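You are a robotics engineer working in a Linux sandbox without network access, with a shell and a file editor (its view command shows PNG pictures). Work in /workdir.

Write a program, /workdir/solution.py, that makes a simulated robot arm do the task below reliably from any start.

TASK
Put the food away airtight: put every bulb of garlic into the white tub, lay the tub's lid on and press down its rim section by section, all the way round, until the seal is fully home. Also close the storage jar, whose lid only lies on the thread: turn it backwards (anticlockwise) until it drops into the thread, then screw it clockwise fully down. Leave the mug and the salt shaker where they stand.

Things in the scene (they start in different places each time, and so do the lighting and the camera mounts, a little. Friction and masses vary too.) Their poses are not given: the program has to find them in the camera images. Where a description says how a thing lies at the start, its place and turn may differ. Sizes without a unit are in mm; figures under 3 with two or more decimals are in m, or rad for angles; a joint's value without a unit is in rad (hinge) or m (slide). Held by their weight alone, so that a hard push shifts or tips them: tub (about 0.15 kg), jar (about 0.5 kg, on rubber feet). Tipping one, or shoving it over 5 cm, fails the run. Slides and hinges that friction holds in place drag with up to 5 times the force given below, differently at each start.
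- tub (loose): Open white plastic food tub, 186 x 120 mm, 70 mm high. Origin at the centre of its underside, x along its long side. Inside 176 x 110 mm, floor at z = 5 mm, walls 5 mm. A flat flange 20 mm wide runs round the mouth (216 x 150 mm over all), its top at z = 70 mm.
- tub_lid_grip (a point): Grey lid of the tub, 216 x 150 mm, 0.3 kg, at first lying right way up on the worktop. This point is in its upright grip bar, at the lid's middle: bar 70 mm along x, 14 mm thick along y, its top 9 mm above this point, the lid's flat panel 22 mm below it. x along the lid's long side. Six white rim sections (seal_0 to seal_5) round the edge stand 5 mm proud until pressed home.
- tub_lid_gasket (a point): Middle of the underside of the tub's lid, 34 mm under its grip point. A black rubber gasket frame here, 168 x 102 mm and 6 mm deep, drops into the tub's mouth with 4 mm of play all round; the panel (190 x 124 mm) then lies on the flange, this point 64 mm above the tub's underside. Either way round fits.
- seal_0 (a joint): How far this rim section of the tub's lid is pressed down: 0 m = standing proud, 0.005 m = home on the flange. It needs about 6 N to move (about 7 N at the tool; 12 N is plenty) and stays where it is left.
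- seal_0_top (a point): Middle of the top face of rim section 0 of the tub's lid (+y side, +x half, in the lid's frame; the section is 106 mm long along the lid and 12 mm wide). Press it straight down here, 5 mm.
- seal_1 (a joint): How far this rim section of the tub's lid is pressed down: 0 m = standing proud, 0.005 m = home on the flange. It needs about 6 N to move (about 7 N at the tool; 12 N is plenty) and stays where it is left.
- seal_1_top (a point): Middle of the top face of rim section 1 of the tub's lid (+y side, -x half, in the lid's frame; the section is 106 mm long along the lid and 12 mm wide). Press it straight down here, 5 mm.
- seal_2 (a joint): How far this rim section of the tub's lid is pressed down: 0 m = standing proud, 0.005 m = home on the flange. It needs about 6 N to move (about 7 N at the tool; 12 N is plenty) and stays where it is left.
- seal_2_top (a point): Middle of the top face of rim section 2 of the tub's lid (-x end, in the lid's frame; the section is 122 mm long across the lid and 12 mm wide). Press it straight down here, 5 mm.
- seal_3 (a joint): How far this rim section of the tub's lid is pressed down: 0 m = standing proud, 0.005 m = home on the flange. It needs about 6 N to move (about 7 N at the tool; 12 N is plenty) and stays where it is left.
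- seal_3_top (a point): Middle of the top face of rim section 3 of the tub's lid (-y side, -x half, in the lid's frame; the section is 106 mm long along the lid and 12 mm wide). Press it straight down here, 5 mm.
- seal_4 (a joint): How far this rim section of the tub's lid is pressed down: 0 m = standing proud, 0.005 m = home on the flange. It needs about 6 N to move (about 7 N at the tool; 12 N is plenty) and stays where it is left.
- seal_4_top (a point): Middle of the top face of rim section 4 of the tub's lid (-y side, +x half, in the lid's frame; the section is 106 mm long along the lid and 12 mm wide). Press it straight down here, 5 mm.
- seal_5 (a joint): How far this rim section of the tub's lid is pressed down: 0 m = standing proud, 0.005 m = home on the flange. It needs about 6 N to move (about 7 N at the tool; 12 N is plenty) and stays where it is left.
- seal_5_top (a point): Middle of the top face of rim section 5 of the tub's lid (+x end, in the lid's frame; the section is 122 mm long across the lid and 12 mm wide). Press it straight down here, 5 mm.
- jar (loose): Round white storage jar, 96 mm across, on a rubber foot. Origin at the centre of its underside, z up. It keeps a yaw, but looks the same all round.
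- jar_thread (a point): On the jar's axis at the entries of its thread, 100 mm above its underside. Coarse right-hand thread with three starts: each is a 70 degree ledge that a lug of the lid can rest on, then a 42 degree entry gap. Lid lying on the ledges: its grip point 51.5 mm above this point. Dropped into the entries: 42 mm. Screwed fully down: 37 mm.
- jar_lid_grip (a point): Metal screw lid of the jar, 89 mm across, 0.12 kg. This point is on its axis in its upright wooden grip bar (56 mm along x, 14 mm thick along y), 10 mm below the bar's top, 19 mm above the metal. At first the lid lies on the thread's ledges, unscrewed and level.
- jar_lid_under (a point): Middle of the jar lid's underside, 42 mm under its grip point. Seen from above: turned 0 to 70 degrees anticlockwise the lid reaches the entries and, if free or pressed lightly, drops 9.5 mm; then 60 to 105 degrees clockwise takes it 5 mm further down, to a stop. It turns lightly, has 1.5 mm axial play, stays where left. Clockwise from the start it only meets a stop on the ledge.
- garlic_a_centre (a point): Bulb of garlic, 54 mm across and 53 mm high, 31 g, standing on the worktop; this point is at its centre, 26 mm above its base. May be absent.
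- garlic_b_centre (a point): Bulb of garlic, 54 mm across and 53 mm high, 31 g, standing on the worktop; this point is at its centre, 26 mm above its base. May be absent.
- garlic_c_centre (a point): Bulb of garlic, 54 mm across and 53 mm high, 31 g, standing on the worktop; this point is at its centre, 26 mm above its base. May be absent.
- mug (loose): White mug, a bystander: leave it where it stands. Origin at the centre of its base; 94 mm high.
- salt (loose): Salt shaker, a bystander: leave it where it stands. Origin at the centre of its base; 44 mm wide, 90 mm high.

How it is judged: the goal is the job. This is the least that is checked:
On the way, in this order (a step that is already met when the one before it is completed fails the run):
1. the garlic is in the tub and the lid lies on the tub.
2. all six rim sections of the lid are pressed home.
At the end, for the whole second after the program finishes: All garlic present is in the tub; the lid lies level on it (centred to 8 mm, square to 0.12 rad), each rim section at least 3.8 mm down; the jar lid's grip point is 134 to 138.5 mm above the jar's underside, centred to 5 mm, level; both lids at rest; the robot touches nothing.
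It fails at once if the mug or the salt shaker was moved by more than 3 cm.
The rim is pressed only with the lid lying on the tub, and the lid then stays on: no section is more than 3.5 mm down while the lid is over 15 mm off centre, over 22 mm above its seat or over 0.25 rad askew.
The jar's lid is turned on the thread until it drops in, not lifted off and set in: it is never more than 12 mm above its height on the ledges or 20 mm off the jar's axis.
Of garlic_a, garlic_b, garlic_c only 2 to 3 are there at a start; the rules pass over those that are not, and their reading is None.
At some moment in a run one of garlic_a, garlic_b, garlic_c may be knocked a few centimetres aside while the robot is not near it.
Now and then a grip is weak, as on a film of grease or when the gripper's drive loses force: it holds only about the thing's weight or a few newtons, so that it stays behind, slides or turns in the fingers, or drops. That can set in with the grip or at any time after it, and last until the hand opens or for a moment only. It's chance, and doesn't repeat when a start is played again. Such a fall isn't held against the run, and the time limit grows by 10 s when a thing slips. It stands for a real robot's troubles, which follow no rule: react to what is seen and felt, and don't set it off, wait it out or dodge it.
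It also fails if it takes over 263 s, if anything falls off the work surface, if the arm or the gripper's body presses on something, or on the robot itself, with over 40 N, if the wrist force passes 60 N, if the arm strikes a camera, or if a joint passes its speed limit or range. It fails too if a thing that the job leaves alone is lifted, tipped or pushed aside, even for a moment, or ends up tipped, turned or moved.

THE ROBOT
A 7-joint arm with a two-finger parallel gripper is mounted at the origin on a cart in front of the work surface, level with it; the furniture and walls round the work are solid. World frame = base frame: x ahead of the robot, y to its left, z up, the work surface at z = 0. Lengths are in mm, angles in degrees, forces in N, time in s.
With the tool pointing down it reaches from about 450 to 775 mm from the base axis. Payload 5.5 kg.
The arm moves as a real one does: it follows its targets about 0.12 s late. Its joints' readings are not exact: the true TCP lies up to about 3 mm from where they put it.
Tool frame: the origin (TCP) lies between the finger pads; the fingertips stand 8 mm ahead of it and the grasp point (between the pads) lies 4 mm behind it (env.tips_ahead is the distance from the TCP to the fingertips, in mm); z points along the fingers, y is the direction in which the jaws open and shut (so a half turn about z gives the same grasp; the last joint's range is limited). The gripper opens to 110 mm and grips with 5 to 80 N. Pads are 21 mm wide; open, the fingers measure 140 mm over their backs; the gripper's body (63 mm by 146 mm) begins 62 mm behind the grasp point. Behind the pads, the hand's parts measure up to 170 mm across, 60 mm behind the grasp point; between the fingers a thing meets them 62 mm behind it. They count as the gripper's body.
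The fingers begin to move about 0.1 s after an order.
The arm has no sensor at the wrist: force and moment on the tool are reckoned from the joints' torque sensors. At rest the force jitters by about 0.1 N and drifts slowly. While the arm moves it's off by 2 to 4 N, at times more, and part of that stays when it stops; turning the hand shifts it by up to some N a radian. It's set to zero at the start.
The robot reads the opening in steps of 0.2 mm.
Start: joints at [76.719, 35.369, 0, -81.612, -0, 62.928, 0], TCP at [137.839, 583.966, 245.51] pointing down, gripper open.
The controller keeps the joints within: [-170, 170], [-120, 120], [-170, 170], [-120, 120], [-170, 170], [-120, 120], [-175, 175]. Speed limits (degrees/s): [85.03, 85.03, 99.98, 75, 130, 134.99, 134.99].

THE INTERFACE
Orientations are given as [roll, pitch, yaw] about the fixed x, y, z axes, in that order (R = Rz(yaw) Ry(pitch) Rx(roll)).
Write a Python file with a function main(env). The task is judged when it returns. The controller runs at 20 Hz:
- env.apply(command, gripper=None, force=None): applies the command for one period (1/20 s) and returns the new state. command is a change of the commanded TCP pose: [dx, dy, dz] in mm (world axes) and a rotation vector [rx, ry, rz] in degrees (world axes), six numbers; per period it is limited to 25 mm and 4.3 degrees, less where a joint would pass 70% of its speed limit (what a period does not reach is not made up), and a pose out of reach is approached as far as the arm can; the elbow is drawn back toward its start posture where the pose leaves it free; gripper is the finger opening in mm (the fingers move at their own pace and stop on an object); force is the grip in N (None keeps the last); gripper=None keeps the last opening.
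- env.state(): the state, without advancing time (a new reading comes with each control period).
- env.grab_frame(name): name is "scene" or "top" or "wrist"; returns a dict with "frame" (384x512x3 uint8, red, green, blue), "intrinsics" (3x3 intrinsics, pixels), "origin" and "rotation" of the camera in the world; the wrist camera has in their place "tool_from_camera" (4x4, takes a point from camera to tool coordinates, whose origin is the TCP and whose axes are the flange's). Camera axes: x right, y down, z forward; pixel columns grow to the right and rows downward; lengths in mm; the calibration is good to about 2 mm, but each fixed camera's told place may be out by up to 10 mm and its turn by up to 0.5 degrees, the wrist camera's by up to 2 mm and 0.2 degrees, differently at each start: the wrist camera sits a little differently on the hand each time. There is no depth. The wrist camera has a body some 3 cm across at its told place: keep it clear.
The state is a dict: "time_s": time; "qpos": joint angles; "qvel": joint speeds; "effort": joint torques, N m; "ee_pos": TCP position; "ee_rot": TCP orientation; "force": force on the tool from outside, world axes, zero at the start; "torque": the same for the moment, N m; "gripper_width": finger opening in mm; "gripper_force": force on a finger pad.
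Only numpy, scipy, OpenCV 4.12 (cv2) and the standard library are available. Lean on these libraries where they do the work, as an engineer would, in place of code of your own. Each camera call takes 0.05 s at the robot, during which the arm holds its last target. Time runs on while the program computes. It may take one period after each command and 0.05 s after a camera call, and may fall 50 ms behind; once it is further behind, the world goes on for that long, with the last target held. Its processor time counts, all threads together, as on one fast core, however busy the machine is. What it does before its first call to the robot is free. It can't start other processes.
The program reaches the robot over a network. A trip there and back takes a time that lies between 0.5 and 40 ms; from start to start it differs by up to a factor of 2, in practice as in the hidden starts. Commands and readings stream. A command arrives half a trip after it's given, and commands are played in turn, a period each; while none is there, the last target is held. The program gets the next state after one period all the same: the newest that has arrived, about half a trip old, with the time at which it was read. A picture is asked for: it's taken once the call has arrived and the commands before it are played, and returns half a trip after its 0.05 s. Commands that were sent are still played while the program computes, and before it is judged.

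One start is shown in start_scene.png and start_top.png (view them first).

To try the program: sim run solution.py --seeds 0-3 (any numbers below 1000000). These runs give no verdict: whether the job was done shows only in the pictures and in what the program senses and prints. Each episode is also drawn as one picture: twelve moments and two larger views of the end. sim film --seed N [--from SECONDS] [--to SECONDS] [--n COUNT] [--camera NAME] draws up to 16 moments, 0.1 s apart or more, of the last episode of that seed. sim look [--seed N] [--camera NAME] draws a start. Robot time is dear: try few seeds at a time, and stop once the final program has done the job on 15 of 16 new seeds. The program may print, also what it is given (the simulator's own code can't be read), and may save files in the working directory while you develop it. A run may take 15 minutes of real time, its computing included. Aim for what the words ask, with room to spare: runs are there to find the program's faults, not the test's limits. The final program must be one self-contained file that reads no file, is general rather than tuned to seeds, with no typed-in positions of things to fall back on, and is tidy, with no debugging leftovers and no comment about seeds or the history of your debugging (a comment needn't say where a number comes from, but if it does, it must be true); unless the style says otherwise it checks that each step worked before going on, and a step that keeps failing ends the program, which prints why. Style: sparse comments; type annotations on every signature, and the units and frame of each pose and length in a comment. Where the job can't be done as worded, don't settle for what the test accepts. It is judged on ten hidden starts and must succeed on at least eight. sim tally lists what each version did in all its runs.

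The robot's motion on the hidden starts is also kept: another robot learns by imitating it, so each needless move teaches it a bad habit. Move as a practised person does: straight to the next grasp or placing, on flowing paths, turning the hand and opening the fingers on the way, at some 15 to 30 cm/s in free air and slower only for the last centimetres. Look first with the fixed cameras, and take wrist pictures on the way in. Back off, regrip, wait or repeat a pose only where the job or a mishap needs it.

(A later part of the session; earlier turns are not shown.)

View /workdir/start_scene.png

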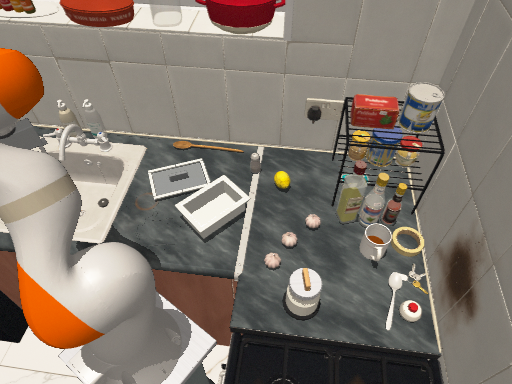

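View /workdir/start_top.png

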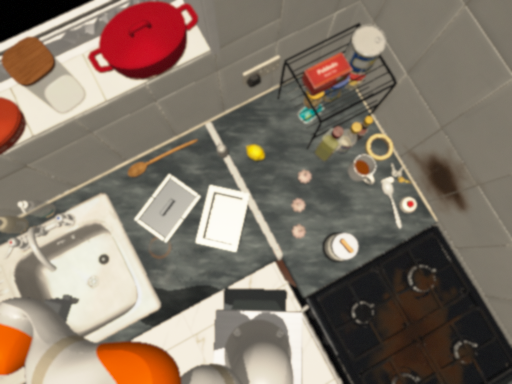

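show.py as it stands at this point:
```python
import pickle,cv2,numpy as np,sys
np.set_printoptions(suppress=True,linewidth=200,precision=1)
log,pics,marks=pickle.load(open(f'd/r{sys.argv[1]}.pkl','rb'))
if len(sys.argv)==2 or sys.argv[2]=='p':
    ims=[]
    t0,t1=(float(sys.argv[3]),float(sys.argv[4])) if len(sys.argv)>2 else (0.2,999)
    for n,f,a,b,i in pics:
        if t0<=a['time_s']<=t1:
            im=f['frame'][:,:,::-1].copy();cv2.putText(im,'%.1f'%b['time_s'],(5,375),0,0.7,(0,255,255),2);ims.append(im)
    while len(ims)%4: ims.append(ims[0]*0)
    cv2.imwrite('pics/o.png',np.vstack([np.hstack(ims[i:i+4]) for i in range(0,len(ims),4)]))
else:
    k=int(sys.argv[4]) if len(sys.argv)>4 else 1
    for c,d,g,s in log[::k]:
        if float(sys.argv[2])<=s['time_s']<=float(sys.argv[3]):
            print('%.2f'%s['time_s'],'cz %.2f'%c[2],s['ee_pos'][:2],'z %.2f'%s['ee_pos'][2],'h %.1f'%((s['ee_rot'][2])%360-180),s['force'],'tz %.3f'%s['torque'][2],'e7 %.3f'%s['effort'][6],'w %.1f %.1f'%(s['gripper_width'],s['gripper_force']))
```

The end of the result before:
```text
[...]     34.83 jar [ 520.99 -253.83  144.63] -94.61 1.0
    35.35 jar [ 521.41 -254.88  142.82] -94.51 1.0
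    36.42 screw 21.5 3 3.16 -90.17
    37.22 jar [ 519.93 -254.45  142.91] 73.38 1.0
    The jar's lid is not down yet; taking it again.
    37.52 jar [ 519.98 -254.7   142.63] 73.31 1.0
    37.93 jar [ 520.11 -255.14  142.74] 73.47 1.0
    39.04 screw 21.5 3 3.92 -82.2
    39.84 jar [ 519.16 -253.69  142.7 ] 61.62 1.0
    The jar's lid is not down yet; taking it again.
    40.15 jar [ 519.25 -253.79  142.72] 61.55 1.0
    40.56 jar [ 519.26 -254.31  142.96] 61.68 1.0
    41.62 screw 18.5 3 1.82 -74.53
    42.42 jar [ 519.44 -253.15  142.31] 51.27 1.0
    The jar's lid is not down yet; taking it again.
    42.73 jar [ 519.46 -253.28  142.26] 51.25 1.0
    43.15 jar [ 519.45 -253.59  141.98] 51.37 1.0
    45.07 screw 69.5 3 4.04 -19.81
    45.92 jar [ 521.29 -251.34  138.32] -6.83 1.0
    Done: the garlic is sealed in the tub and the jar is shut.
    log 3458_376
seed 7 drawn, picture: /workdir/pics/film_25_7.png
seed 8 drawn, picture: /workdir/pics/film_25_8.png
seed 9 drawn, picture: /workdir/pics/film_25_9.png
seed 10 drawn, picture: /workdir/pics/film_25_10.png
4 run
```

```bash
cd /workdir; python3 show.py 3330_411 41.3 42.3; echo;  python3 show.py 3458_376 35.7 36.7; echo; python3 show.py 3458_376 43.6 45.2
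```

View /workdir/pics/film_25_7.png

```text
41.34 cz 150.34 [ 485.7 -349.9] z 160.75 h 46.4 [-2.1 -1.9 -2.9] tz -0.158 e7 -0.273 w 26.4 0.0
41.39 cz 148.29 [ 485.6 -349.8] z 155.70 h 46.4 [-0.9 -2.  -1.7] tz -0.177 e7 -0.278 w 26.1 0.0
41.44 cz 146.68 [ 485.5 -349.7] z 152.04 h 46.3 [-1.3 -1.2 -1.5] tz -0.119 e7 -0.133 w 26.1 0.0
41.49 cz 145.68 [ 485.6 -349.7] z 149.43 h 46.3 [-1.4 -1.5 -1.7] tz -0.137 e7 -0.157 w 25.9 0.0
41.54 cz 145.50 [ 485.6 -349.8] z 147.57 h 46.3 [-1.1 -0.7 -1.7] tz -0.064 e7 -0.085 w 25.9 0.0
41.59 cz 145.20 [ 485.6 -349.8] z 146.41 h 46.3 [-1.4 -1.3 -1.6] tz -0.113 e7 0.227 w 25.9 0.0
41.64 cz 144.90 [ 485.6 -349.8] z 145.77 h 46.2 [-1.3 -1.  -1.1] tz -0.076 e7 0.768 w 25.9 0.0
41.69 cz 144.60 [ 485.6 -349.8] z 145.35 h 45.7 [-0.6 -1.8 -0.9] tz -0.135 e7 0.919 w 21.3 0.0
41.74 cz 144.30 [ 485.6 -349.8] z 145.00 h 44.8 [-2.  -0.3 -1.2] tz 0.001 e7 1.176 w 18.6 0.0
41.79 cz 144.00 [ 485.6 -349.8] z 144.67 h 43.4 [-1.3 -1.5 -1. ] tz -0.127 e7 1.084 w 17.4 0.0
41.84 cz 143.70 [ 485.6 -349.8] z 144.37 h 41.5 [-1.3 -0.8  0.1] tz -0.077 e7 1.206 w 17.2 0.2
41.89 cz 143.40 [ 485.6 -349.8] z 144.06 h 39.2 [-3.2 -2.5  0.9] tz -0.263 e7 0.675 w 17.2 0.3
41.94 cz 143.10 [ 485.5 -349.8] z 143.75 h 36.5 [-3.3 -2.2  1.8] tz -0.207 e7 0.271 w 16.9 1.9
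41.99 cz 143.10 [ 485.5 -349.8] z 143.53 h 33.6 [-4.2 -2.   5.6] tz -0.230 e7 -1.494 w 16.9 3.5
42.04 cz 143.10 [ 485.6 -349.8] z 143.39 h 31.3 [-5.  -0.3  6.8] tz -0.070 e7 -1.653 w 17.2 4.4
42.09 cz 143.10 [ 485.6 -349.8] z 143.36 h 29.7 [-5.6 -0.5  8.2] tz -0.121 e7 -1.660 w 17.2 4.6
42.14 cz 143.10 [ 485.6 -349.8] z 143.34 h 28.7 [-5.7 -0.2  7.6] tz -0.101 e7 -1.269 w 17.2 4.4
42.19 cz 143.10 [ 485.6 -349.8] z 143.22 h 28.2 [-2.3 -2.  -0.5] tz -0.243 e7 -0.828 w 24.0 0.0
42.24 cz 143.10 [ 485.7 -349.8] z 143.13 h 28.0 [-2.3 -1.7  0.1] tz -0.244 e7 -0.497 w 34.4 0.0
42.29 cz 143.10 [ 485.6 -349.8] z 143.10 h 27.9 [-2.3 -2.  -0. ] tz -0.228 e7 -0.322 w 38.0 0.0

35.72 cz 149.30 [ 521.3 -254.8] z 158.09 h 85.5 [ 0. -1. -1.] tz 0.107 e7 0.068 w 26.4 0.0
35.77 cz 147.30 [ 521.3 -254.8] z 153.75 h 85.5 [-0.8 -0.5 -0.9] tz 0.172 e7 0.166 w 26.1 0.0
35.82 cz 146.18 [ 521.3 -254.8] z 150.64 h 85.5 [-0.8 -0.1  0.8] tz 0.113 e7 0.081 w 26.1 0.0
35.87 cz 145.50 [ 521.3 -254.8] z 148.41 h 85.5 [-0.6 -0.6  0.7] tz 0.173 e7 0.149 w 25.9 0.0
35.92 cz 145.20 [ 521.3 -254.8] z 146.94 h 85.5 [-0.8 -0.6  0.7] tz 0.164 e7 0.534 w 25.9 0.0
35.97 cz 144.90 [ 521.3 -254.8] z 146.01 h 85.3 [-1.7 -0.4  1. ] tz 0.269 e7 1.092 w 25.9 0.0
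36.02 cz 144.60 [ 521.4 -254.9] z 145.44 h 84.8 [-0.7 -0.8  0.9] tz 0.193 e7 1.264 w 21.3 0.0
36.07 cz 144.30 [ 521.4 -254.9] z 145.04 h 83.9 [-0.8 -0.5  0.9] tz 0.179 e7 1.368 w 18.6 0.0
36.12 cz 144.00 [ 521.4 -254.9] z 144.69 h 82.5 [ 0.1 -0.3  1.9] tz 0.083 e7 1.325 w 17.4 0.2
36.17 cz 143.70 [ 521.4 -254.9] z 144.39 h 80.7 [-0.9  0.2  1.6] tz 0.172 e7 1.431 w 17.2 0.2
36.22 cz 143.40 [ 521.4 -254.9] z 144.08 h 78.3 [-0.3 -0.3  1.5] tz 0.151 e7 1.063 w 17.2 0.2
36.27 cz 143.10 [ 521.4 -254.9] z 143.79 h 75.6 [-1.  -1.7  2.5] tz 0.434 e7 0.919 w 16.9 1.1
36.32 cz 143.10 [ 521.5 -254.9] z 143.52 h 72.8 [-0.8 -0.2  6. ] tz 0.234 e7 0.497 w 16.9 2.0
36.37 cz 143.10 [ 521.5 -254.9] z 143.37 h 69.9 [-0.6 -0.1  7.3] tz 0.238 e7 -1.105 w 16.9 3.3
36.42 cz 143.10 [ 521.5 -254.9] z 143.34 h 67.5 [-0.2 -0.9  7.6] tz 0.235 e7 -1.378 w 17.2 3.2
36.47 cz 143.10 [ 521.6 -254.9] z 143.34 h 65.8 [-0.7 -0.9  6.8] tz 0.254 e7 -1.303 w 17.2 2.9
36.52 cz 143.10 [ 521.6 -254.9] z 143.33 h 64.8 [-1.4 -0.2  6.5] tz 0.373 e7 -0.824 w 17.2 2.6
36.57 cz 143.10 [ 521.5 -254.9] z 143.21 h 64.4 [-2.   0.1  0.6] tz 0.310 e7 -0.291 w 24.0 0.0
36.62 cz 143.10 [ 521.4 -254.9] z 143.13 h 64.2 [-1.6  0.3  1. ] tz 0.236 e7 -0.042 w 34.4 0.0
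36.67 cz 143.10 [ 521.4 -254.9] z 143.12 h 64.1 [-1.7  0.2  1. ] tz 0.286 e7 0.176 w 38.0 0.0

43.62 cz 146.83 [ 519.3 -253.5] z 152.55 h 51.4 [-0.6  0.1 -0.5] tz 0.088 e7 0.087 w 26.1 0.0
43.67 cz 145.83 [ 519.4 -253.5] z 149.78 h 51.4 [ 0.4  0.1 -1.6] tz -0.070 e7 -0.064 w 25.9 0.0
43.72 cz 145.50 [ 519.4 -253.6] z 147.82 h 51.4 [ 1.  -0.  -0.7] tz -0.190 e7 -0.202 w 25.9 0.0
43.77 cz 145.20 [ 519.4 -253.6] z 146.57 h 51.4 [ 1.4  0.8 -0.7] tz -0.298 e7 0.136 w 25.9 0.0
43.82 cz 144.90 [ 519.4 -253.5] z 145.85 h 51.2 [ 1.6  0.3 -0.2] tz -0.298 e7 0.524 w 25.9 0.0
43.87 cz 144.60 [ 519.4 -253.6] z 145.39 h 50.7 [ 1.2 -0.1  0.4] tz -0.188 e7 0.858 w 21.3 0.0
43.92 cz 144.30 [ 519.4 -253.6] z 145.03 h 49.8 [ 0.3 -0.3 -0.4] tz -0.032 e7 1.152 w 18.6 0.0
43.97 cz 144.00 [ 519.4 -253.6] z 144.70 h 48.4 [1.  0.7 1. ] tz -0.111 e7 1.150 w 17.4 0.1
44.02 cz 143.70 [ 519.5 -253.6] z 144.41 h 46.6 [ 1.3 -0.5  1.7] tz -0.149 e7 1.093 w 17.2 0.4
44.07 cz 143.40 [ 519.5 -253.7] z 144.13 h 44.2 [1.  1.  2.9] tz 0.082 e7 1.013 w 17.2 0.8
44.12 cz 143.10 [ 519.6 -253.7] z 143.88 h 41.5 [ 2.  -0.3  3.5] tz 0.100 e7 0.602 w 16.9 1.2
44.17 cz 143.10 [ 519.7 -253.7] z 143.62 h 38.7 [ 1.7 -0.8  3. ] tz 0.134 e7 0.411 w 16.9 1.2
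44.22 cz 143.10 [ 519.6 -253.6] z 143.35 h 35.7 [ 1.9 -0.4  1.4] tz -0.027 e7 0.141 w 16.9 0.5
44.27 cz 142.80 [ 519.5 -253.6] z 143.20 h 32.7 [1.  0.6 1.6] tz 0.119 e7 0.269 w 16.9 1.4
44.32 cz 142.80 [ 519.5 -253.6] z 143.08 h 29.8 [ 1.4  2.8 -0.5] tz 0.094 e7 0.285 w 16.9 0.7
44.37 cz 142.50 [ 519.5 -253.6] z 142.93 h 26.8 [ 1.4  1.2 -0.6] tz -0.024 e7 0.097 w 16.9 0.6
44.42 cz 142.20 [ 519.5 -253.6] z 142.75 h 23.8 [ 2.9  1.1 -0.6] tz -0.301 e7 -0.194 w 16.9 0.7
44.47 cz 141.90 [ 519.5 -253.6] z 142.52 h 20.8 [0.6 1.9 0.4] tz 0.137 e7 0.264 w 16.9 0.7
44.52 cz 141.60 [ 519.5 -253.5] z 142.25 h 17.8 [ 0.   0.3 -0. ] tz 0.109 e7 0.208 w 16.9 0.2
44.57 cz 141.30 [ 519.5 -253.6] z 141.97 h 14.8 [0.3 1.4 0.3] tz 0.140 e7 0.293 w 16.9 0.3
44.62 cz 141.00 [ 519.5 -253.6] z 141.67 h 11.8 [1.2 2.1 1.2] tz 0.107 e7 0.189 w 16.9 0.6
44.67 cz 140.70 [ 519.5 -253.6] z 141.40 h 8.8 [1.7 2.  1. ] tz 0.039 e7 0.158 w 16.9 0.6
44.72 cz 140.40 [ 519.5 -253.6] z 141.11 h 5.8 [2.4 1.3 0.6] tz -0.132 e7 -0.039 w 16.9 0.6
44.77 cz 140.10 [ 519.5 -253.6] z 140.80 h 2.8 [2.1 1.2 2.3] tz -0.047 e7 0.058 w 16.9 0.9
44.82 cz 139.80 [ 519.5 -253.6] z 140.50 h -0.2 [2.4 1.1 1. ] tz -0.155 e7 -0.032 w 16.9 0.4
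44.87 cz 139.50 [ 519.5 -253.6] z 140.19 h -3.2 [2.  1.8 1.1] tz -0.006 e7 0.127 w 16.9 0.8
44.92 cz 139.20 [ 519.5 -253.6] z 139.93 h -6.2 [0.7 1.4 4.5] tz 0.188 e7 0.322 w 16.9 1.8
44.97 cz 139.20 [ 519.5 -253.6] z 139.71 h -9.2 [1.7 0.9 4.9] tz 0.012 e7 0.154 w 16.9 3.1
45.02 cz 139.20 [ 519.6 -253.7] z 139.57 h -12.2 [1.5 1.3 7.8] tz 0.116 e7 -1.341 w 17.2 3.9
45.07 cz 139.20 [ 519.6 -253.7] z 139.51 h -14.6 [1.4 3.  8.8] tz 0.358 e7 -1.271 w 17.2 4.0
45.12 cz 139.20 [ 519.7 -253.6] z 139.51 h -16.3 [3.4 5.3 9.3] tz 0.277 e7 -1.295 w 17.2 8.0
45.17 cz 139.20 [ 519.7 -253.5] z 139.50 h -17.3 [ 3.3  5.6 10. ] tz 0.329 e7 -0.860 w 17.2 8.2
```

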